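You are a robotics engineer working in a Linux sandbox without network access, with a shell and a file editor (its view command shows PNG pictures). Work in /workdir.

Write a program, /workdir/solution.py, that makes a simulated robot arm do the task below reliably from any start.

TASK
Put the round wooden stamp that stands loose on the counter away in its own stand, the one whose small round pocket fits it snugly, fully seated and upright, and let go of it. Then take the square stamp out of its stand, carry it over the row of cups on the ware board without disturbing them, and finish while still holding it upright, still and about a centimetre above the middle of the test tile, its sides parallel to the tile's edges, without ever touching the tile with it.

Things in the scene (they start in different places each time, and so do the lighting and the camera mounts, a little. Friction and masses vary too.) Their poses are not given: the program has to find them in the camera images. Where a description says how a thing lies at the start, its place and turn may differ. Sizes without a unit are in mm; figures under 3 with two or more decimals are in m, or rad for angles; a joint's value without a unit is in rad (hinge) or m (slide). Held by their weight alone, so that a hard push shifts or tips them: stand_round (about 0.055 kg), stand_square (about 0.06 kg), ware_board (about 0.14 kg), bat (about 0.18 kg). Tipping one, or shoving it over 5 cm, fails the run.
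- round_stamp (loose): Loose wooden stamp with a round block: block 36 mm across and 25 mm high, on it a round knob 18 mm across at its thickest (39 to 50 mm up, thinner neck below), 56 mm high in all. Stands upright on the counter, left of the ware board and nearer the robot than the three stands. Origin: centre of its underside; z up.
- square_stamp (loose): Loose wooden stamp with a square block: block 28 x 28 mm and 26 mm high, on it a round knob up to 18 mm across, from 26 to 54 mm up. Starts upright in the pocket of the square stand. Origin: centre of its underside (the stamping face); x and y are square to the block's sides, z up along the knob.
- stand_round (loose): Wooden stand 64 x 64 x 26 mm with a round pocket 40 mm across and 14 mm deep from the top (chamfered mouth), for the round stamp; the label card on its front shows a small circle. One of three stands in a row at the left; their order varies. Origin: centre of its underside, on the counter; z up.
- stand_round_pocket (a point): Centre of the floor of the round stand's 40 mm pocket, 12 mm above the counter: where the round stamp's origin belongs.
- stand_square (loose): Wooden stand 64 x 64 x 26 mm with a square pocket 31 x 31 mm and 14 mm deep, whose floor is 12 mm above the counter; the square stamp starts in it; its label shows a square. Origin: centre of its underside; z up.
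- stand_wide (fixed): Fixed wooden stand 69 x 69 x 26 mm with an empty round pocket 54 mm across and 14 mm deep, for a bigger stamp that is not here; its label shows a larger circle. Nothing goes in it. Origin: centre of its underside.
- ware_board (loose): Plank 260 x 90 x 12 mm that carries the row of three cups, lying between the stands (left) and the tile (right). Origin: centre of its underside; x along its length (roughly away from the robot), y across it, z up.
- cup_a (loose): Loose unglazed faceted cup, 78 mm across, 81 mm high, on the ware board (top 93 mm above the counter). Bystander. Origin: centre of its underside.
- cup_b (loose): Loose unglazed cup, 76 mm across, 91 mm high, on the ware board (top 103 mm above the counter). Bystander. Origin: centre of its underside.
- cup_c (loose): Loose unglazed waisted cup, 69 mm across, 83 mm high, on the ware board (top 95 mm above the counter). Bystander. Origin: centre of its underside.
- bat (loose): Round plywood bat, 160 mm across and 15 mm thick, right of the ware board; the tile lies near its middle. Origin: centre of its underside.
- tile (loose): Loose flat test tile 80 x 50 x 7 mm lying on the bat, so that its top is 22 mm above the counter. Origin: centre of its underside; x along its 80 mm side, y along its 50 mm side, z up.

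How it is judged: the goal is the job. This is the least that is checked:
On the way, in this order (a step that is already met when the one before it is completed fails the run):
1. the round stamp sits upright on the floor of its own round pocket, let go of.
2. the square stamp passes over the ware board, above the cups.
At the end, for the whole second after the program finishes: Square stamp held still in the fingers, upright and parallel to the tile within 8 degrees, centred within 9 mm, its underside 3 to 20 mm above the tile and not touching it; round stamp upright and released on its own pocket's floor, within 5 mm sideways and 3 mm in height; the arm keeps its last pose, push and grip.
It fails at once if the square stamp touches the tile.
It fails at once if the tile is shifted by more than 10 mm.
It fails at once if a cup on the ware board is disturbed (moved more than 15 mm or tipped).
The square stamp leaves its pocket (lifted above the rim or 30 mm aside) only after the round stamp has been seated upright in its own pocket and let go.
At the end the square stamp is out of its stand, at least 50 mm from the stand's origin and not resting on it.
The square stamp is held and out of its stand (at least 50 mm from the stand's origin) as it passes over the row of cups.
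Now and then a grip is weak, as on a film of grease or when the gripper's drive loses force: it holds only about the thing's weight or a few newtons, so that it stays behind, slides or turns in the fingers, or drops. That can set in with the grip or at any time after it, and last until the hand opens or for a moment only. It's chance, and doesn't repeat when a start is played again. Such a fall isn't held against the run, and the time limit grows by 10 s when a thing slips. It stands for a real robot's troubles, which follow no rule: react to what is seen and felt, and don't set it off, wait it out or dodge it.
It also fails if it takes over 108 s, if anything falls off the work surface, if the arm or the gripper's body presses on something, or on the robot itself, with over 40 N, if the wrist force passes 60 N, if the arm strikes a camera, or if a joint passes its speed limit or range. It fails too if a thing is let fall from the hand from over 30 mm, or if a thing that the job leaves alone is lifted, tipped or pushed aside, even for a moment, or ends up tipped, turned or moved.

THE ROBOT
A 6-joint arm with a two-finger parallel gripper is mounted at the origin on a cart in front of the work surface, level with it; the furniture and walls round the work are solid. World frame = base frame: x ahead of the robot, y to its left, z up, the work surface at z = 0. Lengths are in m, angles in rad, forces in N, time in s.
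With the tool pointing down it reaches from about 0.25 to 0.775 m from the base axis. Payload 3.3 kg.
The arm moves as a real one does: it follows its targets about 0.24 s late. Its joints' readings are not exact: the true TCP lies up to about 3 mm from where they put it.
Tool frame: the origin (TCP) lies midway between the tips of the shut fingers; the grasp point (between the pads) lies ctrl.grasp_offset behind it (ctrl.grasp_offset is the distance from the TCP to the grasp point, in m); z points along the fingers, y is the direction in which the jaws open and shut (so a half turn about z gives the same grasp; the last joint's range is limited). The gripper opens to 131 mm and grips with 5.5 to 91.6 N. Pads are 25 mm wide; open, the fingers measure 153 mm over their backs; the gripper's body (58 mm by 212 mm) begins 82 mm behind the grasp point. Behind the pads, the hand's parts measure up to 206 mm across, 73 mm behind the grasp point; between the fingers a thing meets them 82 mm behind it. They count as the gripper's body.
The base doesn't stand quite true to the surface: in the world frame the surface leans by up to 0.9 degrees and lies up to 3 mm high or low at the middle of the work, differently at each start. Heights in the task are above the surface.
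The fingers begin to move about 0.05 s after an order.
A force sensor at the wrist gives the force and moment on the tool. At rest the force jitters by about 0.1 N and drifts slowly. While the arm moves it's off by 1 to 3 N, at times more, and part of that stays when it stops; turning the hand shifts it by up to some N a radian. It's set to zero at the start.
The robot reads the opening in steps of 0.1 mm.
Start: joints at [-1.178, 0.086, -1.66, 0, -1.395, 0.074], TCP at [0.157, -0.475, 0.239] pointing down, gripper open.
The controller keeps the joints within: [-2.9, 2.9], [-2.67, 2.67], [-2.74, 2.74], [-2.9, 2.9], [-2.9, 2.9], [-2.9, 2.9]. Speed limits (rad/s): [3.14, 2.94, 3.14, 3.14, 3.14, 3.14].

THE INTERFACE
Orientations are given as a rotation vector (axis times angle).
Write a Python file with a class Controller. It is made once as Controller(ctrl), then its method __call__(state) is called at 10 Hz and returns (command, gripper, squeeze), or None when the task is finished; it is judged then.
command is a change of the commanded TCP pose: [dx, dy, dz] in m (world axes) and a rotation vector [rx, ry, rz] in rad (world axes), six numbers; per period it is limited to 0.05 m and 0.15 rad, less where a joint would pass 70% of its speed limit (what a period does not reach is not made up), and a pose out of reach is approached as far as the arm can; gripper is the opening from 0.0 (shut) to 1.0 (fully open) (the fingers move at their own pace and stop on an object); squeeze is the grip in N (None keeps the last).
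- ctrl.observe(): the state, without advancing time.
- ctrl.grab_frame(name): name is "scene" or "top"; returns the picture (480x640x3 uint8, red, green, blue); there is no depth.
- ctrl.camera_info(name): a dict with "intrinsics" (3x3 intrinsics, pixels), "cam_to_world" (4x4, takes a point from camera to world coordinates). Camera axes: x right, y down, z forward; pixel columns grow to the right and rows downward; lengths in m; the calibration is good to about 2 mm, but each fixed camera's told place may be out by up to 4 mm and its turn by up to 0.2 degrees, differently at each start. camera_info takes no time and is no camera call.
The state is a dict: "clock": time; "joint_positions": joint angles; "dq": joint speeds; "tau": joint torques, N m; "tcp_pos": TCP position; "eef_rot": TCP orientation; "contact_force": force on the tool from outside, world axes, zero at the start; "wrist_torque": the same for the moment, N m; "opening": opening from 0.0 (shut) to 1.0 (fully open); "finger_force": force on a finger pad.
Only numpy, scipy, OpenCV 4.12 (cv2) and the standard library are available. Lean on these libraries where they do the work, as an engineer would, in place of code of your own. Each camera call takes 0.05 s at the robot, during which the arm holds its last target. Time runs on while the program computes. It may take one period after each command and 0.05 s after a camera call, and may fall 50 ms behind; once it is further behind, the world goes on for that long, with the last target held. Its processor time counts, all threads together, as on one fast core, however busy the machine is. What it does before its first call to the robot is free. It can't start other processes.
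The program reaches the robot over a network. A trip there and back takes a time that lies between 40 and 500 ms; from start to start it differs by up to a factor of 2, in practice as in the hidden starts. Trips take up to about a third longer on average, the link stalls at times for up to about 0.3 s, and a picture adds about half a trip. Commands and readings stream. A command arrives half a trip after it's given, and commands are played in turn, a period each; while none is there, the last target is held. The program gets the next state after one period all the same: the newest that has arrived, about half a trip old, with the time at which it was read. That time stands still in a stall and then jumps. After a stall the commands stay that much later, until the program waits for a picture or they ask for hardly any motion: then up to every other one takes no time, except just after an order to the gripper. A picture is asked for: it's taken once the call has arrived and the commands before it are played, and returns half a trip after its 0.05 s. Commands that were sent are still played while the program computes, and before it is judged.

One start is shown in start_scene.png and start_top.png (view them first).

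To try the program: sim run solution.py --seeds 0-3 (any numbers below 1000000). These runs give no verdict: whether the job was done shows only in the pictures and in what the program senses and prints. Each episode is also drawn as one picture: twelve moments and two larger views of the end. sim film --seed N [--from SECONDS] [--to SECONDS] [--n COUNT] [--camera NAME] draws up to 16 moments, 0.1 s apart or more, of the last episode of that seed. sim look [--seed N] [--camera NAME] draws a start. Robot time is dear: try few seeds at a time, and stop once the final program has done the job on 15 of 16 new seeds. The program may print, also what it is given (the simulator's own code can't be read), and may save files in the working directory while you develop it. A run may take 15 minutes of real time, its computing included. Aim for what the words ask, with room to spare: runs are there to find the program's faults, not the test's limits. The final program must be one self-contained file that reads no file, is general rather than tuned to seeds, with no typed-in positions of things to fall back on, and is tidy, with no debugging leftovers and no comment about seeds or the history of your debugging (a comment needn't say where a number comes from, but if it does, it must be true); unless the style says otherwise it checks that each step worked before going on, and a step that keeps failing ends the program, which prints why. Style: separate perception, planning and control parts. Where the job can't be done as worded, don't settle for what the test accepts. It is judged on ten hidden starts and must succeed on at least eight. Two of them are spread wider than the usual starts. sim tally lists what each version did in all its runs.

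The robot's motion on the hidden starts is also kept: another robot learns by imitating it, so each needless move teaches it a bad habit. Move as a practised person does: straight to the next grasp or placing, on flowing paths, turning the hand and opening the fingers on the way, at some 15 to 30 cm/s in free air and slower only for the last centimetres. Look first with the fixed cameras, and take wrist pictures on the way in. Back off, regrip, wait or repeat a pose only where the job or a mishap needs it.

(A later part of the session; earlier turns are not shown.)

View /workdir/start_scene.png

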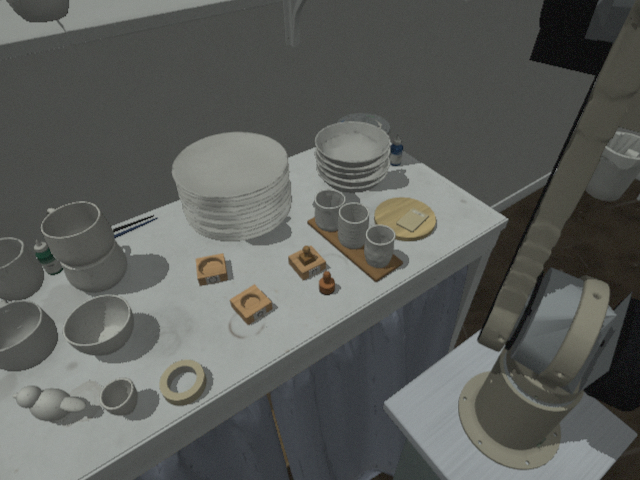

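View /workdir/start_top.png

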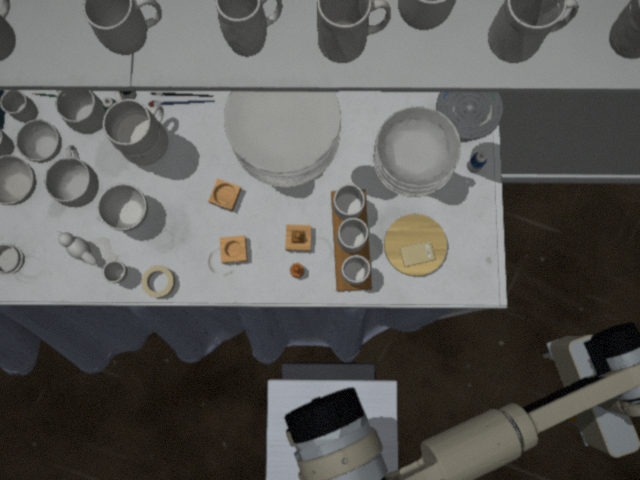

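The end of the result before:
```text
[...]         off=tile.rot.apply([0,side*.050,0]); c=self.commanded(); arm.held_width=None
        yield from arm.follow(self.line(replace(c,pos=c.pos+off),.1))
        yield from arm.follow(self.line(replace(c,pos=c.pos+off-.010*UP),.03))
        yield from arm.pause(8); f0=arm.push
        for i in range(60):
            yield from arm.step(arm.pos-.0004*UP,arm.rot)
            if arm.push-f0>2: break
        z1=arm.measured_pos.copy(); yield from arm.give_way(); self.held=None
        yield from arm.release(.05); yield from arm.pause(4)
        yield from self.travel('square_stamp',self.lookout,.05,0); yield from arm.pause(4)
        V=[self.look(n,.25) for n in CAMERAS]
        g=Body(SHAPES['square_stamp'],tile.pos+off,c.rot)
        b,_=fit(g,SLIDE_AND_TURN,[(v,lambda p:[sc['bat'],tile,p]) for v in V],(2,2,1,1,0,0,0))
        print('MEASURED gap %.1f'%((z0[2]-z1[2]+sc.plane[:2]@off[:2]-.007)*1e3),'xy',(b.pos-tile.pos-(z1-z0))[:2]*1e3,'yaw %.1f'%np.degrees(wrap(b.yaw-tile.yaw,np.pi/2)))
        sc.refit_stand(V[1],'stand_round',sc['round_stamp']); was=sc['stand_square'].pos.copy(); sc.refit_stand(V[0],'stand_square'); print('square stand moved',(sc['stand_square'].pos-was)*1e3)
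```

```bash
cd /workdir && sed -n 310,510p src/b_perc.py; cat tscene.py theld.py ppic.py plog.py; ls data pics
```

```bash
cd /workdir && cat last.log; python3 plog.py 20 0 22 2; sim tally
```

```text
    def mark_wood(self, body):
        """Mark the wood that shows on or near a body as a background of its own."""
        corner, size, mask = self._frame(body, 8)
        window = np.s_[corner[1]:corner[1] + size[1], corner[0]:corner[0] + size[0]]
        wood = warmth(self.colour[window]) > 0.5 * self.wood
        self.canvas[window] = wood & (cv2.dilate(mask, np.ones((11, 11))) > 0)

    def snap(self, body, reach=8):
        """Slide a body, by whole pixels, onto the warm blob nearest in shape."""
        corner, size, template = self._frame(body, 3)
        area = cv2.getRectSubPix(self.colour, tuple(map(int, size + 2 * reach)),
                                 tuple(corner + (size - 1) / 2))
        scores = cv2.matchTemplate(np.clip(warmth(area), 0, 0.4), template.astype(np.float32),
                                   cv2.TM_CCOEFF)
        pixel = self.camera.project(body.pos) + np.array(cv2.minMaxLoc(scores)[3]) - reach
        return replace(body, pos=self.camera.at_height(pixel, body.pos[2]))


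def fit(body, steps, shots, blurs):
    """Move a body along the steps until its drawing matches the pictures.

    `shots` pairs each view with its `compose` function.  There is one round for
    each of `blurs`: blurred rounds reach further.  Returns the body and its cost.
    """
    for blur in blurs:
        misfits, slopes, costs = zip(*(view.compare(body, steps, compose, blur)
                                       for view, compose in shots))
        slopes = np.hstack(slopes)
        move = np.linalg.solve(slopes @ slopes.T + 0.05 * np.eye(len(steps)),
                               slopes @ np.concatenate(misfits))
        body = body.shifted(np.clip(1.3 * move, -4, 4) @ steps)
    return body, np.mean(costs)


class Plan:
    """A view's warmth, resampled on a level grid over the work area."""

    CELL = 0.002
    CORNER = np.array([0.30, -0.52])
    SIZE = (220, 520)

    def __init__(self, view, z):
        self.z = z
        cells = np.moveaxis(np.indices(self.SIZE[::-1])[::-1], 0, -1)
        self.points = self.point(cells)
        self.pixels = view.camera.project(self.points).astype(np.float32)
        colour = self.resample(view.colour)
        self.warmth = cv2.GaussianBlur(warmth(colour), (0, 0), 0.8)
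        self.brightness = colour[..., 0]

    def resample(self, picture):
        return cv2.remap(picture, self.pixels, None, cv2.INTER_LINEAR)

    def point(self, cell):
        xy = self.CORNER + np.asarray(cell) * self.CELL
        return np.concatenate([xy, np.full(xy.shape[:-1] + (1,), self.z)], -1)

    def blobs(self, mask):
        outlines, _ = cv2.findContours(mask.astype(np.uint8), cv2.RETR_EXTERNAL,
                                       cv2.CHAIN_APPROX_SIMPLE)
        return [self._blob(outline) for outline in outlines if cv2.contourArea(outline) > 20]

    def _blob(self, outline):
        mask = cv2.drawContours(np.zeros(self.warmth.shape, np.uint8), [outline], 0, 1, cv2.FILLED)
        centre, sides, angle = cv2.minAreaRect(outline)
        yaw = np.radians(angle) + (np.pi / 2 if sides[1] > sides[0] else 0)
        return Blob(self.point(centre), wrap(yaw, np.pi), max(sides) * self.CELL,
                    min(sides) * self.CELL, cv2.contourArea(outline) / np.prod(sides), mask > 0)


@dataclass
class Blob:
    centre: np.ndarray
    yaw: float
    length: float
    width: float
    fill: float
    mask: np.ndarray


# ----------------------------------------------------------------------------
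# Perception: the scene
# ----------------------------------------------------------------------------

def pick_blobs(blobs, name, length, width, fill, count=1):
    """The blobs that come nearest to a size and to the share of their box they fill."""
    def mismatch(blob):
        return max(abs(blob.length / length - 1), abs(blob.width / width - 1),
                   abs(blob.fill - fill))
    best = sorted(blobs, key=mismatch)[:count]
    if len(best) < count or mismatch(best[-1]) > 0.3:
        raise Failure(f"cannot find the {name}")
    return best


def find_rectangle(plan, evidence, length, width, yaws):
    """The rectangle that covers the most evidence: its mean evidence, centre and yaw."""
    half = int(np.hypot(length, width) / plan.CELL / 2) + 1
    x, y, columns, rows = cv2.boundingRect((evidence > 0).astype(np.uint8))
    evidence = np.pad(evidence[y:y + rows, x:x + columns].astype(np.float32), half + 1)
    best = (0.0, (0, 0), 0.0)
    for yaw in yaws:
        template = np.zeros((2 * half + 1,) * 2, np.float32)
        corners = turn(yaw).apply(rectangle(length, width, 0))[:, :2] / plan.CELL + half
        cv2.fillConvexPoly(template, np.rint(corners).astype(np.int32), 1.0)
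        _, score, _, cell = cv2.minMaxLoc(cv2.matchTemplate(evidence, template, cv2.TM_CCORR))
        best = max(best, (score / template.sum(), cell, yaw))
    score, cell, yaw = best
    return score, plan.point(np.add(cell, (x - 1, y - 1))) * [1, 1, 0], yaw


def find_board(plan, wood, left, right):
    """The board is the wood that shows round the cups, between two values of y."""
    y = plan.points[..., 1]
    evidence = wood & (y < left) & (y > right)
    score, centre, yaw = find_rectangle(plan, evidence, 0.260, 0.090, np.radians(range(-28, 29, 4)))
    if score < 0.08:
        raise Failure("cannot find the ware board")
    return Body(SHAPES["board"], centre, turn(yaw))


def find_tile(plan, bat):
    """The tile is the paler rectangle on the bat."""
    inside = np.linalg.norm(plan.points - bat.centre, axis=-1) < 0.072
    paleness = np.clip(1 - plan.warmth / np.percentile(plan.warmth[inside], 60), 0, 0.35) * inside
    score, centre, yaw = find_rectangle(plan, paleness, 0.080, 0.050, np.radians(range(0, 180, 6)))
    if score < 0.1:
        raise Failure("cannot find the tile")
    return Body(SHAPES["tile"], centre + BAT_TOP * UP, turn(yaw))


def find_stack(view, board):
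    """The stack of plates behind the stands, by its ribbed side: x, y and radius, or None."""
    grey = cv2.blur(np.log(view.colour.sum(axis=2) + 0.2), (3, 1))
    ribs = np.abs(grey - cv2.GaussianBlur(grey, (1, 9), 1.5))
    ribs = cv2.medianBlur(np.clip(cv2.dilate(ribs, np.ones((3, 1))) / 0.02, 0, 1), 5)
    grid = np.mgrid[0.15:0.40:0.008, 0.0:0.35:0.008, 0.10:0.165:0.008].reshape(3, -1).T
    centres, radii = np.c_[grid[:, :2] + board.pos[:2], np.zeros(len(grid))], grid[:, 2]
    facing = np.arctan2(*(view.camera.pos - centres)[:, 1::-1].T)

    def ribbing(swings, margin, heights):
        angles = facing[:, None] + swings
        ring = (radii[:, None, None] + margin) * np.stack(
            [np.cos(angles), np.sin(angles), np.zeros_like(angles)], -1) + centres[:, None]
        pixels = view.camera.project(np.hstack([ring + z * UP for z in heights]))
        u, v = np.moveaxis(np.clip(pixels, 0, [639, 479]).astype(int), -1, 0)
        return ribs[v, u].mean(axis=1)

    front, flanks = np.linspace(-1.2, 1.2, 7), np.array([-1.57, 1.57])
    score = (ribbing(front, 0, (0.015, 0.05, 0.09)) + ribbing(flanks, -0.008, (0.03, 0.07, 0.11)) / 2
             - ribbing(front, 0.015, (0,)) - ribbing(flanks, 0.010, (0.03, 0.07, 0.11)) / 2)
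    best = np.argmax(score)
    return np.r_[centres[best, :2], radii[best]] if score[best] > 0.3 else None


def rough_layout(top):
    """First guesses from the top picture.  The stands are not yet told apart."""
    plan = Plan(top, 0.018)
    wood = (plan.warmth > 0.5 * top.wood) & (plan.brightness > 0.15)
    blobs = plan.blobs(wood)
    bat, = pick_blobs(blobs, "bat", 0.156, 0.156, 0.79)
    stands = pick_blobs(blobs, "three stands", 0.066, 0.064, 0.94, 3)
    stamp, = pick_blobs([blob for blob in blobs if blob.centre[1] > bat.centre[1]],
                        "round stamp", 0.035, 0.034, 0.79)
    for blob in (bat, stamp, *stands):
        wood &= ~blob.mask

    def body(shape, blob):
        return Body(shape, blob.centre * [1, 1, 0], turn(wrap(blob.yaw, np.pi / 2)))

    things = {name: body(SHAPES["stand_round"], blob) for name, blob in zip(STANDS, stands)}
    things.update(round_stamp=body(SHAPES["round_stamp"], stamp), bat=body(SHAPES["bat"], bat),
                  tile=find_tile(plan, bat))
    return things, find_board(plan, wood, min(blob.centre[1] for blob in stands), bat.centre[1])


def among(view, body, others):
    """A `compose` function that draws a body among its neighbours, far to near."""
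    camera = view.camera

    def distance(other):
        return np.linalg.norm(other.pos - camera.pos)

    near = sorted((o for o in others if o is not body and
                   np.linalg.norm(camera.project(o.pos) - camera.project(body.pos)) < 45),
                  key=distance, reverse=True)
    behind = [other for other in near if distance(other) > distance(body)]
    return lambda pose: behind + [pose] + near[len(behind):]


def fit_layout(view, things, blurs):
    """Each thing as this one view sees it, at its nominal height."""
    fitted = {}
    for name, body in things.items():
        steps = SLIDE if name in ("round_stamp", "bat") else SLIDE_AND_TURN
        if name == "bat":
            shot, rounds = (view, lambda bat: [bat, things["tile"]]), blurs[:1]
        elif name == "tile":
            shot, rounds = (view, lambda tile: [fitted["bat"], tile]), blurs
        else:
            shot, rounds = (view, among(view, body, things.values())), blurs
from common import *
import time,itertools,solution as S
np.set_printoptions(precision=2,suppress=True,linewidth=220)
for i in range(18):
    d=load(i);t=time.process_time()
    sc=S.Scene({n:d[n][0] for n in S.CAMERAS},{n:S.Camera.from_info(d[n+'_info']) for n in S.CAMERAS})
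    print(i,'%.2f'%(time.process_time()-t),np.sort([S.COST[[0,1,2],p].sum() for p in itertools.permutations(range(3))])[:3],sc['stand_round'].pos*1e3,sc.plane*1e3,np.abs(S.RES[15:].reshape(2,6,2)).max((0,2))*.25)
    if i==3:
        for z in(.1,.12,.14,.16,.18):
            print(z,[sc.cameras[n].at_height(p,z) for n,p in(('top',(282,130)),)])
from ppic import *
import time
for k in sys.argv[1:]:
    d=run(k);sc=scene_run(d)
    for kind,i,kw in d['notes']:
        if kind in('held','seated'):
            p=d['pics'][i];v=sc.view(p['pic'],'scene',.5);h=hand_of(p['state']);h.pos=h.pos+p['bias'];op=p['state']['opening']*.131
            n='square_stamp' if .022<op<.03 else 'round_stamp'
            g=sc.seated(n) if kind=='seated' else Body(SHAPES[n],h.point(kw['h']/1e3),h.rot)
            t=time.process_time()
            s,f,c=sc.sight(v,n,g,h,op,(-.014,-.007,0) if kind=='seated' else (-.01,-.005,0,.005,.01,.015))
            e=v.camera.at_height(v.camera.project(s.pos),g.pos[2])-g.pos
            print(k,kind,n,'%.2f (was %.2f)'%(c,kw['clarity']),np.array(v.camera.across(g.pos))@e*1e3,kw.get('along'),'dz %.0f'%((s.pos-g.pos)[2]*1e3),end=' ')
            if n=='square_stamp': print(sc.has_turned(v,n,s,f,op),end=' ')
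            print('%.2f'%(time.process_time()-t))
    for p in d['pics'][2:]:
        if p['name']=='scene' and .042<p['state']['opening']*.131 and p['state']['tcp_pos'][0]>.3: pass
from tfing import *
import sys,pickle
class U(pickle.Unpickler):
    def find_class(s,m,n): return getattr(S,n) if n in('Body','Patch') else super().find_class(m,n)
def run(k): return U(open(f'data/run{k}.pkl','rb')).load()
def scene_run(d): return Scene({p['name']:p['pic'] for p in d['pics'][:2]},{n:Camera.from_info(d['info'][n]) for n in CAMERAS})
if __name__=='__main__':
  ims=[]
  for k in sys.argv[1:]:
    d=run(k);sc=scene_run(d)
    for kind,i,kw in d['notes']:
        if 'seen' in kw:
            p=d['pics'][i];v=View(p['pic'],sc.cameras['scene']);B=[Body([Patch(*q) for q in b[0]],b[1],Rotation.from_rotvec(b[2])) for b in kw['seen']]
            for bs in([],B):
                im=ov(v,bs,p['pic'],B[0].pos+.03*UP,f=6,half=26,g=1.5);cv2.putText(im,'%s %.1f'%(k,p['state']['clock']),(5,20),0,.6,(0,0,255),2);ims.append(im)
  sheet(ims,6,'a.png')
from common import *
import sys
from scipy.spatial.transform import Rotation as R
d=pickle.load(open(f'data/run{sys.argv[1]}.pkl','rb'));a,b=map(float,sys.argv[2:4]);n=int(sys.argv[4]) if len(sys.argv)>4 else 1
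np.set_printoptions(precision=1,suppress=True,linewidth=200)
for s,p,w in d['log'][::n]:
    if a<=s['clock']<=b: print('%.2f'%s['clock'],p*1e3,s['tcp_pos']*1e3,s['contact_force'],'%.0f %.1f %.1f'%(w*1e3,s['opening']*131,s['finger_force']))
data:
exp1.pkl
run10.pkl
run11.pkl
run12.pkl
run13.pkl
run14.pkl
run15.pkl
run16.pkl
run17.pkl
run18.pkl
run19.pkl
run20.pkl
run21.pkl
run3.pkl
run4.pkl
run5.pkl
run6.pkl
run7.pkl
run8.pkl
run9.pkl
s0.pkl
s1.pkl
s10.pkl
s11.pkl
s12.pkl
s13.pkl
s14.pkl
s15.pkl
s16.pkl
s17.pkl
s2.pkl
s3.pkl
s4.pkl
s5.pkl
s6.pkl
s7.pkl
s8.pkl
s9.pkl

pics:
a.png
b.png
film_19_3.png
film_23_3.png
film_23_4.png
film_23_5.png
film_23_6.png
film_25_6.png
film_25_7.png
film_27_7.png
film_27_8.png
film_33_10.png
film_33_11.png
film_33_12.png
film_33_13.png
film_33_8.png
film_33_9.png
film_34_9.png
film_36_14.png
film_36_15.png
film_39_15.png
film_39_16.png
film_39_17.png
film_44_17.png
film_44_18.png
film_44_19.png
film_44_20.png
film_44_21.png
look_1.png
part_0_8.png
part_1_15.png
part_2_17.png
scenes.png
scenez.png
tops.png
topz.png
```

```text
seed 17: ran (32.23 s, 0.56 s of it while the program computed)
  peaks (forces smoothed over 0.04 s; joint_speed as a share of its limit): {'wrist_N': 18.15, 'joint_speed': 0.28}
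  printed:
    key 0.2286
    5.7 grip {'firm': 1.0, 'w': 17.3, 'f': 16.0, 'F': [-0.67, 0.2, 7.08], 'err': [0.49, 0.01, 1.46]}
    8.2 held {'clarity': 3.18, 'along': 1.53, 'across': 1.05, 'fingers': 0.82, 'h': [-0.46, -0.0, -34.96]}
    10.3 pressed {'height': 0.67, 'F': [-0.38, -0.09, 0.07]}
    11.2 seated {'clarity': 1.91, 'miss': [-1.13, -0.66, 0.0], 'moved': [-1.0, 0.36, 0.0]}
    14.0 grip {'firm': 1.0, 'w': 26.94, 'f': 19.96, 'F': [-0.82, -1.08, 4.78], 'err': [0.4, -0.16, 1.46]}
    17.8 held {'clarity': 3.54, 'along': 2.81, 'across': -1.84, 'fingers': 0.06, 'h': [-0.46, 0.0, -17.96]}
    Done: the round stamp is seated and the square stamp is held above the tile.
    MEASURED gap 14.2 xy [-1.96  2.53] yaw 3.2
    square stand moved [-1.16 -1.42  0.  ]
seed 18: ran (79.07 s, 5.38 s of it while the program computed)
  peaks (forces smoothed over 0.04 s; joint_speed as a share of its limit): {'wrist_N': 20.14, 'joint_speed': 0.29}
  printed:
    key 0.1862
    5.6 grip {'firm': 1.0, 'w': 17.3, 'f': 16.0, 'F': [-0.95, 0.06, 9.51], 'err': [0.63, 0.13, 2.01]}
    5.7 s, round_stamp: the grip went weak (3.7 N).
    7.5 grip {'firm': 1.0, 'w': 17.3, 'f': 16.0, 'F': [-0.11, -0.59, 0.32], 'err': [0.13, -0.18, 0.54]}
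    9.6 held {'clarity': 2.78, 'along': -1.02, 'across': -2.55, 'fingers': -2.46, 'h': [-0.22, 0.0, -34.04]}
    11.9 pressed {'height': 0.41, 'F': [-0.13, -0.31, -0.42]}
    12.6 seated {'clarity': 2.92, 'miss': [-5.56, 2.12, 7.0], 'moved': [0.47, 0.36, 0.0]}
    12.6 s, round_stamp: the stamp is not seated.
    confirm 1.057786534826264 1.2818746468100823 [ 1.39 -0.21  0.  ] 9.88069344871624
    search [(np.float64(2.26), array([0.52, 0.22, 0.01]), np.float64(0.0)), (np.float64(2.23), array([0.52, 0.22, 0.01]), np.float64(0.0))]
    26.4 grip {'firm': 1.0, 'w': 17.3, 'f': 16.0, 'F': [-0.33, -1.3, 5.09], 'err': [0.3, 0.1, 1.44]}
    27.9 held {'clarity': 3.25, 'along': 2.32, 'across': 1.06, 'fingers': 0.88, 'h': [-0.28, -0.0, -34.94]}
    28.0 WEAK 7.392465238299337
    30.2 pressed {'height': 0.45, 'F': [0.26, -0.75, 0.64]}
    31.0 seated {'clarity': 3.38, 'miss': [-6.0, 2.09, 7.0], 'moved': [-0.52, -0.46, 0.0]}
    31.0 s, round_stamp: the stamp is not seated.
    confirm 1.0436540301770838 1.2721617924064517 [-0.29 -0.87 -0.  ] 4.0686418805647095
    search [(np.float64(2.27), array([0.52, 0.21, 0.01]), np.float64(0.0)), (np.float64(2.26), array([0.52, 0.21, 0.01]), np.float64(0.0))]
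    45.0 grip {'firm': 1.0, 'w': 17.3, 'f': 16.0, 'F': [-0.58, -0.98, 5.47], 'err': [0.43, -0.19, 1.56]}
    45.6 s, round_stamp: the grip went weak (3.1 N).
    46.7 held {'clarity': 3.93, 'along': 3.54, 'across': -0.13, 'fingers': -0.49, 'h': [-0.53, -0.0, -41.06]}
    49.0 pressed {'height': 2.74, 'F': [-1.83, -4.65, 17.55]}
    49.8 seated {'clarity': 3.18, 'miss': [-4.63, 1.83, 7.0], 'moved': [-0.19, -0.3, 0.0]}
    49.8 s, round_stamp: the stamp is not seated.
    confirm 1.06839045254484 1.311140935042765 [ 1.56 -1.04 -0.  ] 48.850625970617266
    53.2 grip {'firm': 1.0, 'w': 17.3, 'f': 16.0, 'F': [-0.68, -1.17, 3.4], 'err': [0.32, -0.14, 1.21]}
    54.8 held {'clarity': 3.58, 'along': 2.12, 'across': 0.24, 'fingers': 0.03, 'h': [-0.4, -0.0, -34.71]}
    57.1 pressed {'height': 0.52, 'F': [-1.45, -1.14, 5.02]}
    57.9 seated {'clarity': 2.45, 'miss': [-1.28, 0.34, 0.0], 'moved': [0.04, -0.18, 0.0]}
    60.7 grip {'firm': 1.0, 'w': 26.94, 'f': 20.0, 'F': [-0.59, -1.4, 4.42], 'err': [0.44, -0.21, 1.67]}
    65.0 held {'clarity': 4.88, 'along': -5.62, 'across': 0.91, 'fingers': 0.85, 'h': [-0.45, 0.0, -18.17]}
    Done: the round stamp is seated and the square stamp is held above the tile.
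    MEASURED gap 14.6 xy [-1.41  1.74] yaw 0.4
    square stand moved [-1.31 -0.03  0.  ]
seed 19: ran (34.99 s, 0.56 s of it while the program computed)
  peaks (forces smoothed over 0.04 s; joint_speed as a share of its limit): {'wrist_N': 29.72, 'joint_speed': 0.29}
  printed:
    key 0.2025
    6.3 grip {'firm': 1.0, 'w': 17.16, 'f': 16.0, 'F': [-1.09, -0.04, 6.99], 'err': [0.41, 0.04, 1.64]}
    8.7 held {'clarity': 3.11, 'along': -0.84, 'across': -0.6, 'fingers': -0.7, 'h': [-0.45, -0.0, -35.14]}
    11.0 pressed {'height': 0.91, 'F': [-0.57, -0.13, -0.45]}
    12.1 seated {'clarity': 2.71, 'miss': [1.61, -0.15, 0.0], 'moved': [-0.13, -0.15, 0.0]}
    14.8 grip {'firm': 1.0, 'w': 26.94, 'f': 20.0, 'F': [-0.77, -1.18, 4.3], 'err': [0.37, -0.13, 1.45]}
    19.6 held {'clarity': 2.42, 'along': -0.09, 'across': 0.8, 'fingers': 0.92, 'h': [-0.36, 0.0, -17.95]}
    Done: the round stamp is seated and the square stamp is held above the tile.
    MEASURED gap 16.4 xy [-1.96  3.21] yaw -0.8
    square stand moved [-1.43 -0.45  0.  ]
seed 20: stopped at 50.19 s: the force at the wrist passed 60 N (50.19 s, 3.72 s of it while the program computed)
  peaks (forces smoothed over 0.04 s; joint_speed as a share of its limit): {'wrist_N': 60.56, 'joint_speed': 0.35}
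  printed:
    key 0.2279
    6.0 grip {'firm': 1.0, 'w': 17.58, 'f': 16.0, 'F': [-0.77, 0.26, 5.74], 'err': [0.59, 0.03, 1.22]}
    8.5 held {'clarity': 2.68, 'along': 2.75, 'across': -5.98, 'fingers': -6.94, 'h': [-0.62, -0.0, -34.72]}
    10.6 pressed {'height': 10.02, 'F': [-3.48, -9.57, 21.12]}
    10.6 s, round_stamp: caught on the rim.
    12.0 held {'clarity': 1.61, 'along': -0.28, 'across': 0.44, 'fingers': 1.62, 'h': [1.44, 0.96, -33.99]}
    14.3 pressed {'height': 4.09, 'F': [-1.01, -6.08, 13.43]}
    15.4 seated {'clarity': 1.41, 'miss': [2.56, 7.71, 0.0], 'moved': [-0.96, 1.28, 0.0]}
    15.4 s, round_stamp: the stamp is not seated.
    confirm 0.8196106014280287 1.0508051879301048 [-4.11 -0.37  0.  ] -8.660877579342987
    search [(np.float64(1.32), array([0.5 , 0.25, 0.04]), np.float64(98.42962262905664)), (np.float64(1.35), array([0.5 , 0.27, 0.02]), np.float64(32.74236858064822))]
    32.2 grip {'firm': 1.0, 'w': 34.88, 'f': 16.02, 'F': [-0.18, -2.11, 2.1], 'err': [0.22, 0.48, 1.45]}
    confirm 1.0249121083332633 4.951109409028442 [-2.02 -1.8   0.  ] 9.31812204666671
    42.0 grip {'firm': 1.0, 'w': 17.3, 'f': 16.0, 'F': [-1.19, -0.22, 5.34], 'err': [0.54, -0.01, 1.26]}
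    44.3 held {'clarity': 2.53, 'along': 0.03, 'across': -1.56, 'fingers': -1.68, 'h': [-0.57, -0.0, -34.76]}
    46.1 pressed {'height': 12.22, 'F': [-5.1, 4.5, 20.76]}
    46.1 s, round_stamp: caught on the rim.
    47.6 held {'clarity': 2.56, 'along': 3.72, 'across': -0.02, 'fingers': 1.28, 'h': [-0.55, 0.12, -34.75]}
    49.9 pressed {'height': 8.78, 'F': [-7.87, 2.5, 28.68]}
    49.9 s, round_stamp: caught on the rim.
seed 21: ran (31.52 s, 0.57 s of it while the program computed)
  peaks (forces smoothed over 0.04 s; joint_speed as a share of its limit): {'wrist_N': 19.31, 'joint_speed': 0.25}
  printed:
    key 0.2560
    5.9 grip {'firm': 1.0, 'w': 17.3, 'f': 16.0, 'F': [-1.15, 0.13, 6.62], 'err': [0.38, 0.06, 1.65]}
    8.3 held {'clarity': 4.38, 'along': 2.88, 'across': -1.08, 'fingers': -1.14, 'h': [-0.44, -0.0, -35.15]}
    10.7 pressed {'height': 0.35, 'F': [-0.27, -0.19, -0.39]}
    11.6 seated {'clarity': 2.7, 'miss': [0.12, 1.58, 0.0], 'moved': [0.08, -0.21, 0.0]}
    14.8 grip {'firm': 1.0, 'w': 26.94, 'f': 19.99, 'F': [-1.24, 0.62, 5.28], 'err': [0.32, -0.02, 1.41]}
    18.3 held {'clarity': 4.37, 'along': 2.05, 'across': 1.26, 'fingers': 1.92, 'h': [-0.34, 0.0, -17.91]}
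    Done: the round stamp is seated and the square stamp is held above the tile.
    MEASURED gap 9.5 xy [-0.38  3.08] yaw 5.0
    square stand moved [-1.92 -0.17  0.  ]
seed 17 drawn, picture: /workdir/pics/film_44_17.png
seed 18 drawn, picture: /workdir/pics/film_44_18.png
seed 19 drawn, picture: /workdir/pics/film_44_19.png
seed 20 drawn, picture: /workdir/pics/film_44_20.png
seed 21 drawn, picture: /workdir/pics/film_44_21.png
5 run
0.00 [ 157.9 -472.   237.6] [ 156.7 -474.6  238.1] [0. 0. 0.] 44 131.0 0.0
1.91 [ 167.7 -451.4  233.5] [ 156.7 -474.6  238.1] [-0.   0.  -0.1] 44 131.0 0.0
2.12 [ 187.3 -410.3  225.4] [ 156.7 -474.6  238.1] [-0.  -0.1 -0. ] 44 131.0 0.0
2.33 [ 210.6 -361.3  215.8] [ 156.7 -474.6  238.1] [ 0. -0. -0.] 44 120.0 0.0
2.52 [ 233.9 -312.3  206.2] [ 159.  -470.3  238. ] [-0.6 -0.6 -0.1] 44 74.9 0.0
2.73 [ 257.2 -263.4  196.6] [ 169.6 -448.1  233.3] [-0.2 -0.2  1. ] 44 45.0 0.0
2.92 [ 280.5 -214.4  187. ] [ 188.7 -409.3  226.2] [1.1 1.  0.9] 44 44.0 0.0
3.12 [ 303.8 -165.4  177.4] [ 210.5 -364.3  217.7] [ 1.  -0.1  1.3] 44 44.0 0.0
3.33 [ 327.1 -116.5  167.8] [ 234.7 -313.8  207.8] [-0.2  0.7  0.5] 44 44.0 0.0
3.52 [350.4 -67.5 158.2] [ 257.4 -266.1  198.3] [-0.  -0.8 -0.5] 44 44.0 0.0
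3.73 [373.7 -18.5 148.6] [ 280.3 -218.1  188.8] [0.6 0.5 0.1] 44 44.0 0.0
3.92 [397.   30.4 138.9] [ 303.5 -169.6  179.2] [ 1.8 -0.3  1. ] 44 44.0 0.0
4.12 [419.3  77.3 121.3] [ 327.3 -121.1  171.6] [-0.3 -0.7 -0.9] 44 44.0 0.0
4.33 [434.5 109.2  83.9] [348. -72. 160.] [-1.2 -0.5 -2.1] 44 44.0 0.0
4.53 [436.3 113.1  49.7] [370.6 -23.4 150.2] [1.3 2.9 1.4] 44 44.0 0.0
4.72 [436.3 113.1  36. ] [393.8  25.  140.2] [ 0.9 -0.7  0.5] 44 44.0 0.0
4.92 [436.3 113.1  33.2] [415.2  69.2 122.9] [-0.8  0.9  0.8] 44 44.0 0.0
5.12 [436.3 113.1  33.2] [430.  101.6  87.8] [-0.2  0.7 -1.2] 0 44.0 0.0
5.33 [436.3 113.1  33.2] [436.4 111.8  58.6] [ 0.  -1.4  0.1] 0 44.0 0.0
5.52 [436.3 113.1  33.2] [436.4 112.8  41.5] [-1.  -0.5  0.1] 0 44.0 0.0
5.72 [436.3 113.1  33.2] [436.5 113.   35.5] [-0.9 -0.4 -0. ] 0 36.0 0.0
5.92 [436.3 113.1  33.2] [436.8 113.1  34.5] [-0.5 -0.2  3.9] 0 17.6 16.0
6.12 [436.3 113.1  40.9] [437.  113.2  34.4] [-0.5  0.5  6.5] 0 17.6 16.0
6.33 [436.7 113.8  55.6] [437.  113.2  34.4] [-0.6  0.5  6.7] 0 17.6 16.0
6.52 [445.4 132.4  84.1] [437.  113.2  34.4] [-0.6  0.4  6.6] 0 17.6 16.0
6.72 [467.4 179.1  95.4] [437.  113.2  34.4] [-0.6  0.3  6.5] 0 17.6 16.0
6.92 [489.9 226.8  93.1] [433.8 112.1  36.8] [-1.6 -0.9 -1. ] 0 17.7 16.0
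7.12 [503.  254.7  81.7] [435.7 114.5  54.7] [-0.4 -1.7 -1.5] 0 17.7 16.0
7.33 [503.7 256.2  70.7] [448.  134.7  82.3] [-1.2 -1.2 -0.8] 0 17.7 16.0
7.53 [503.7 256.2  70.7] [468.7 175.7  97.5] [ 0.1 -1.1 -0.2] 0 17.7 16.0
7.72 [503.6 256.7  70. ] [489.2 220.1  97. ] [-0.3  0.4 -0.2] 0 17.7 16.0
8.76 [503.  258.4  67.5] [503.8 255.8  71.2] [-0.7 -0.7 -0.4] 0 17.9 10.0
8.96 [502.3 260.3  64.8] [503.8 255.9  71.2] [-0.7 -0.5 -0.6] 0 17.9 10.0
9.16 [501.9 261.6  61.8] [503.8 255.9  71.1] [-0.6 -0.8 -0.4] 0 17.9 10.0
9.34 [501.9 261.6  58.4] [503.8 256.6  70.5] [-0.7 -0.5 -0.4] 0 17.9 10.0
9.56 [501.9 261.6  55.1] [503.7 258.5  68.5] [-0.3 -0.7 -0.2] 0 17.9 10.0
9.76 [501.9 261.6  51.7] [503.7 260.6  66.3] [-0.8 -0.6 -0.2] 0 17.9 10.0
9.95 [501.9 261.6  48.4] [503.4 261.8  63.7] [-0.3 -0.5 -0.6] 0 17.9 10.0
10.16 [501.9 261.6  45.3] [502.3 261.5  59.4] [-1.2 -0.6 -1.1] 0 17.9 10.0
10.36 [501.9 261.6  44.5] [502.2 261.4  56.2] [-0.7 -2.6  6.3] 0 17.9 10.0
10.56 [502.7 261.6  58.1] [502.9 261.   55. ] [-3.5 -9.6 21.1] 0 18.0 10.0
10.75 [503.5 262.3  67.4] [503.5 261.1  51.6] [-0.9 -7.2 15.1] 0 18.9 10.0
10.96 [503.7 262.5  70. ] [503.3 260.9  48.7] [-1.9 -9.  19. ] 0 19.9 11.4
11.16 [503.7 262.5  70. ] [503.2 260.9  48.3] [-1.1 -7.9 18.2] 0 20.0 11.8
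12.20 [503.1 262.1  67.9] [503.6 262.4  70.2] [-0.7 -0.5 -0.6] 0 19.4 9.8
12.40 [502.2 261.5  64.8] [503.7 262.4  70.3] [-0.7 -0.6 -0.6] 0 19.4 9.8
12.60 [501.8 261.2  61.6] [503.7 262.4  70.4] [-0.7 -0.5 -0.6] 0 19.4 9.8
12.80 [501.7 261.2  58.3] [503.7 262.4  70.4] [-0.7 -0.6 -0.7] 0 19.4 9.8
13.00 [501.7 261.2  55.1] [503.7 262.4  70.3] [-0.8 -0.6 -0.3] 0 19.4 9.8
13.20 [501.7 261.2  51.8] [503.1 262.1  67.5] [-1.1 -0.7 -0.8] 0 19.4 9.8
13.40 [501.7 261.2  48.6] [502.6 261.7  64.4] [-0.9 -0.6 -0.5] 0 19.4 9.8
13.60 [501.7 261.2  45.6] [501.9 261.3  59.6] [-0.8 -0.4 -0.3] 0 19.4 9.8
13.80 [501.7 261.2  44.8] [501.7 261.2  55.8] [-0.4 -0.7 -0.6] 0 19.4 9.8
13.99 [501.7 261.2  44.8] [501.7 261.2  52.6] [-0.3 -0.5 -0.7] 0 19.4 9.8
14.20 [502.  261.3  49.9] [502.  261.3  49.9] [-0.1 -5.5  9.8] 0 19.6 10.2
14.40 [502.  261.3  49.9] [502.5 261.6  48.6] [-1.  -7.9 18.2] 40 19.9 11.3
14.59 [502.  261.3  52.5] [502.6 261.6  48.1] [-1.7 -9.7 21.7] 40 20.1 12.4
15.63 [502.  261.3  72.9] [501.8 260.2  48.5] [ -4.4 -11.6  29.7] 40 39.8 16.1
15.84 [502.  261.3  93.4] [501.8 260.2  48.5] [ -4.4 -11.6  29.8] 40 39.8 16.1
16.03 [502.  261.3  96. ] [501.8 260.3  48.5] [ -4.3 -11.6  29.8] 44 39.8 16.1
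16.23 [502.  261.3  96. ] [500.9 259.9  49.8] [ 0.4 -0.3 -0.2] 44 40.0 1.3
16.44 [502.  261.3  96. ] [500.3 260.2  68.3] [-0.7 -0.5  0.3] 44 40.0 0.0
16.64 [502.  261.3  96. ] [502.7 261.7  89.9] [0.4 0.4 0.7] 44 42.7 0.0
18.07 [502.  261.3 105.5] [502.  261.3  96.4] [-0.6 -0.5 -0.2] 44 44.0 0.0
18.28 [502.  261.3 136.3] [502.  261.3  96.4] [-0.6 -0.5 -0.3] 44 44.0 0.0
18.48 [502.  261.3 188.3] [502.  261.3  96.4] [-0.6 -0.4 -0.2] 44 44.0 0.0
18.67 [499.7 256.4 242.2] [501.7 261.1  97.3] [-0.6 -0.4 -0.5] 44 44.0 0.0
18.88 [489.  233.6 281.1] [501.6 261.1 108.4] [-0.8 -1.  -1.1] 44 44.0 0.0
19.08 [469.6 192.4 299.5] [502.  261.3 140.4] [-1.2  0.1  0. ] 44 44.0 0.0
19.27 [446.  142.2 301.1] [502.6 261.6 183.7] [ 0.6 -0.9 -0.4] 44 44.0 0.0
19.48 [422.4  92.  301.1] [499.9 255.4 238.2] [-0.6  0.  -0.1] 44 44.0 0.0
19.68 [398.8  41.7 301.1] [490.6 233.7 278.1] [ 0.7 -0.3 -0.3] 44 44.0 0.0
19.88 [375.1  -8.5 301.1] [474.5 196.7 299.6] [0.2 0.4 2. ] 44 44.0 0.0
20.08 [351.5 -58.8 301.1] [450.8 146.  305.3] [ 0.4 -1.4  0.5] 44 44.0 0.0
20.27 [ 327.9 -109.   301.1] [428.5  97.8 306.3] [-0.7  1.  -0.5] 44 44.0 0.0
20.48 [ 304.3 -159.3  301.1] [404.   45.1 306.3] [ 0.1  1.2 -1.2] 44 44.0 0.0
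20.68 [ 280.6 -209.5  301.1] [381.6  -3.4 306.2] [-1.2 -0.9 -2.2] 44 44.0 0.0
20.88 [ 257.  -259.7  301.1] [357.1 -56.  306.1] [-3.7 -1.2 -0.4] 44 44.0 0.0
21.07 [ 233.4 -310.   301.1] [ 335.6 -102.3  306. ] [-0.5 -1.1  1.4] 44 44.0 0.0
21.27 [ 209.7 -360.2  301.1] [ 312.  -152.7  306. ] [ 0.4  0.5 -0.5] 44 44.0 0.0
21.48 [ 186.2 -410.4  298.8] [ 284.1 -203.3  305.1] [-0.2  1.8 -1.6] 44 44.0 0.0
21.68 [ 165.9 -453.6  279.9] [ 259.1 -254.7  305.5] [-1.  -0.6 -2. ] 44 44.0 0.0
21.88 [ 158.8 -468.7  249.8] [ 236.7 -302.4  305.8] [-0.3  0.4  0.7] 44 44.0 0.0
version 1, grab.py: 2 runs, on seeds 0-1; peak wrist force 0 N, highest fall 0 mm, largest shift of a thing to be left alone 0 mm
version 2, grab.py: 16 runs, on seeds 2-17; peak wrist force 0 N, highest fall 0 mm, largest shift of a thing to be left alone 0 mm
version 3, exp1.py: 1 runs, on seeds 3; peak wrist force 1 N, highest fall 0 mm, largest shift of a thing to be left alone 0 mm
version 4, dev.py: 4 runs, on seeds 3-6; peak wrist force 13 N, highest fall 0 mm, largest shift of a thing to be left alone 0 mm
version 5, dev.py: 2 runs, on seeds 6-7; peak wrist force 11 N, highest fall 0 mm, largest shift of a thing to be left alone 1 mm
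version 6, dev.py: 2 runs, on seeds 7-8; peak wrist force 60 N, highest fall 0 mm, largest shift of a thing to be left alone 1 mm
version 7, dev.py: 6 runs, on seeds 8-13; peak wrist force 43 N, highest fall 0 mm, largest shift of a thing to be left alone 2 mm
version 8, dev.py: 1 runs, on seeds 9; peak wrist force 9 N, highest fall 0 mm, largest shift of a thing to be left alone 2 mm
version 9, sab.py: 2 runs, on seeds 14-15; peak wrist force 72 N, highest fall 5 mm, largest shift of a thing to be left alone 2 mm
version 10, sab.py: 3 runs, on seeds 15-17; peak wrist force 60 N, highest fall 5 mm, largest shift of a thing to be left alone 2 mm
version 11, meas.py: 5 runs, on seeds 17-21; peak wrist force 61 N, highest fall 0 mm, largest shift of a thing to be left alone 2 mm
The program as it stands hasn't run.
```

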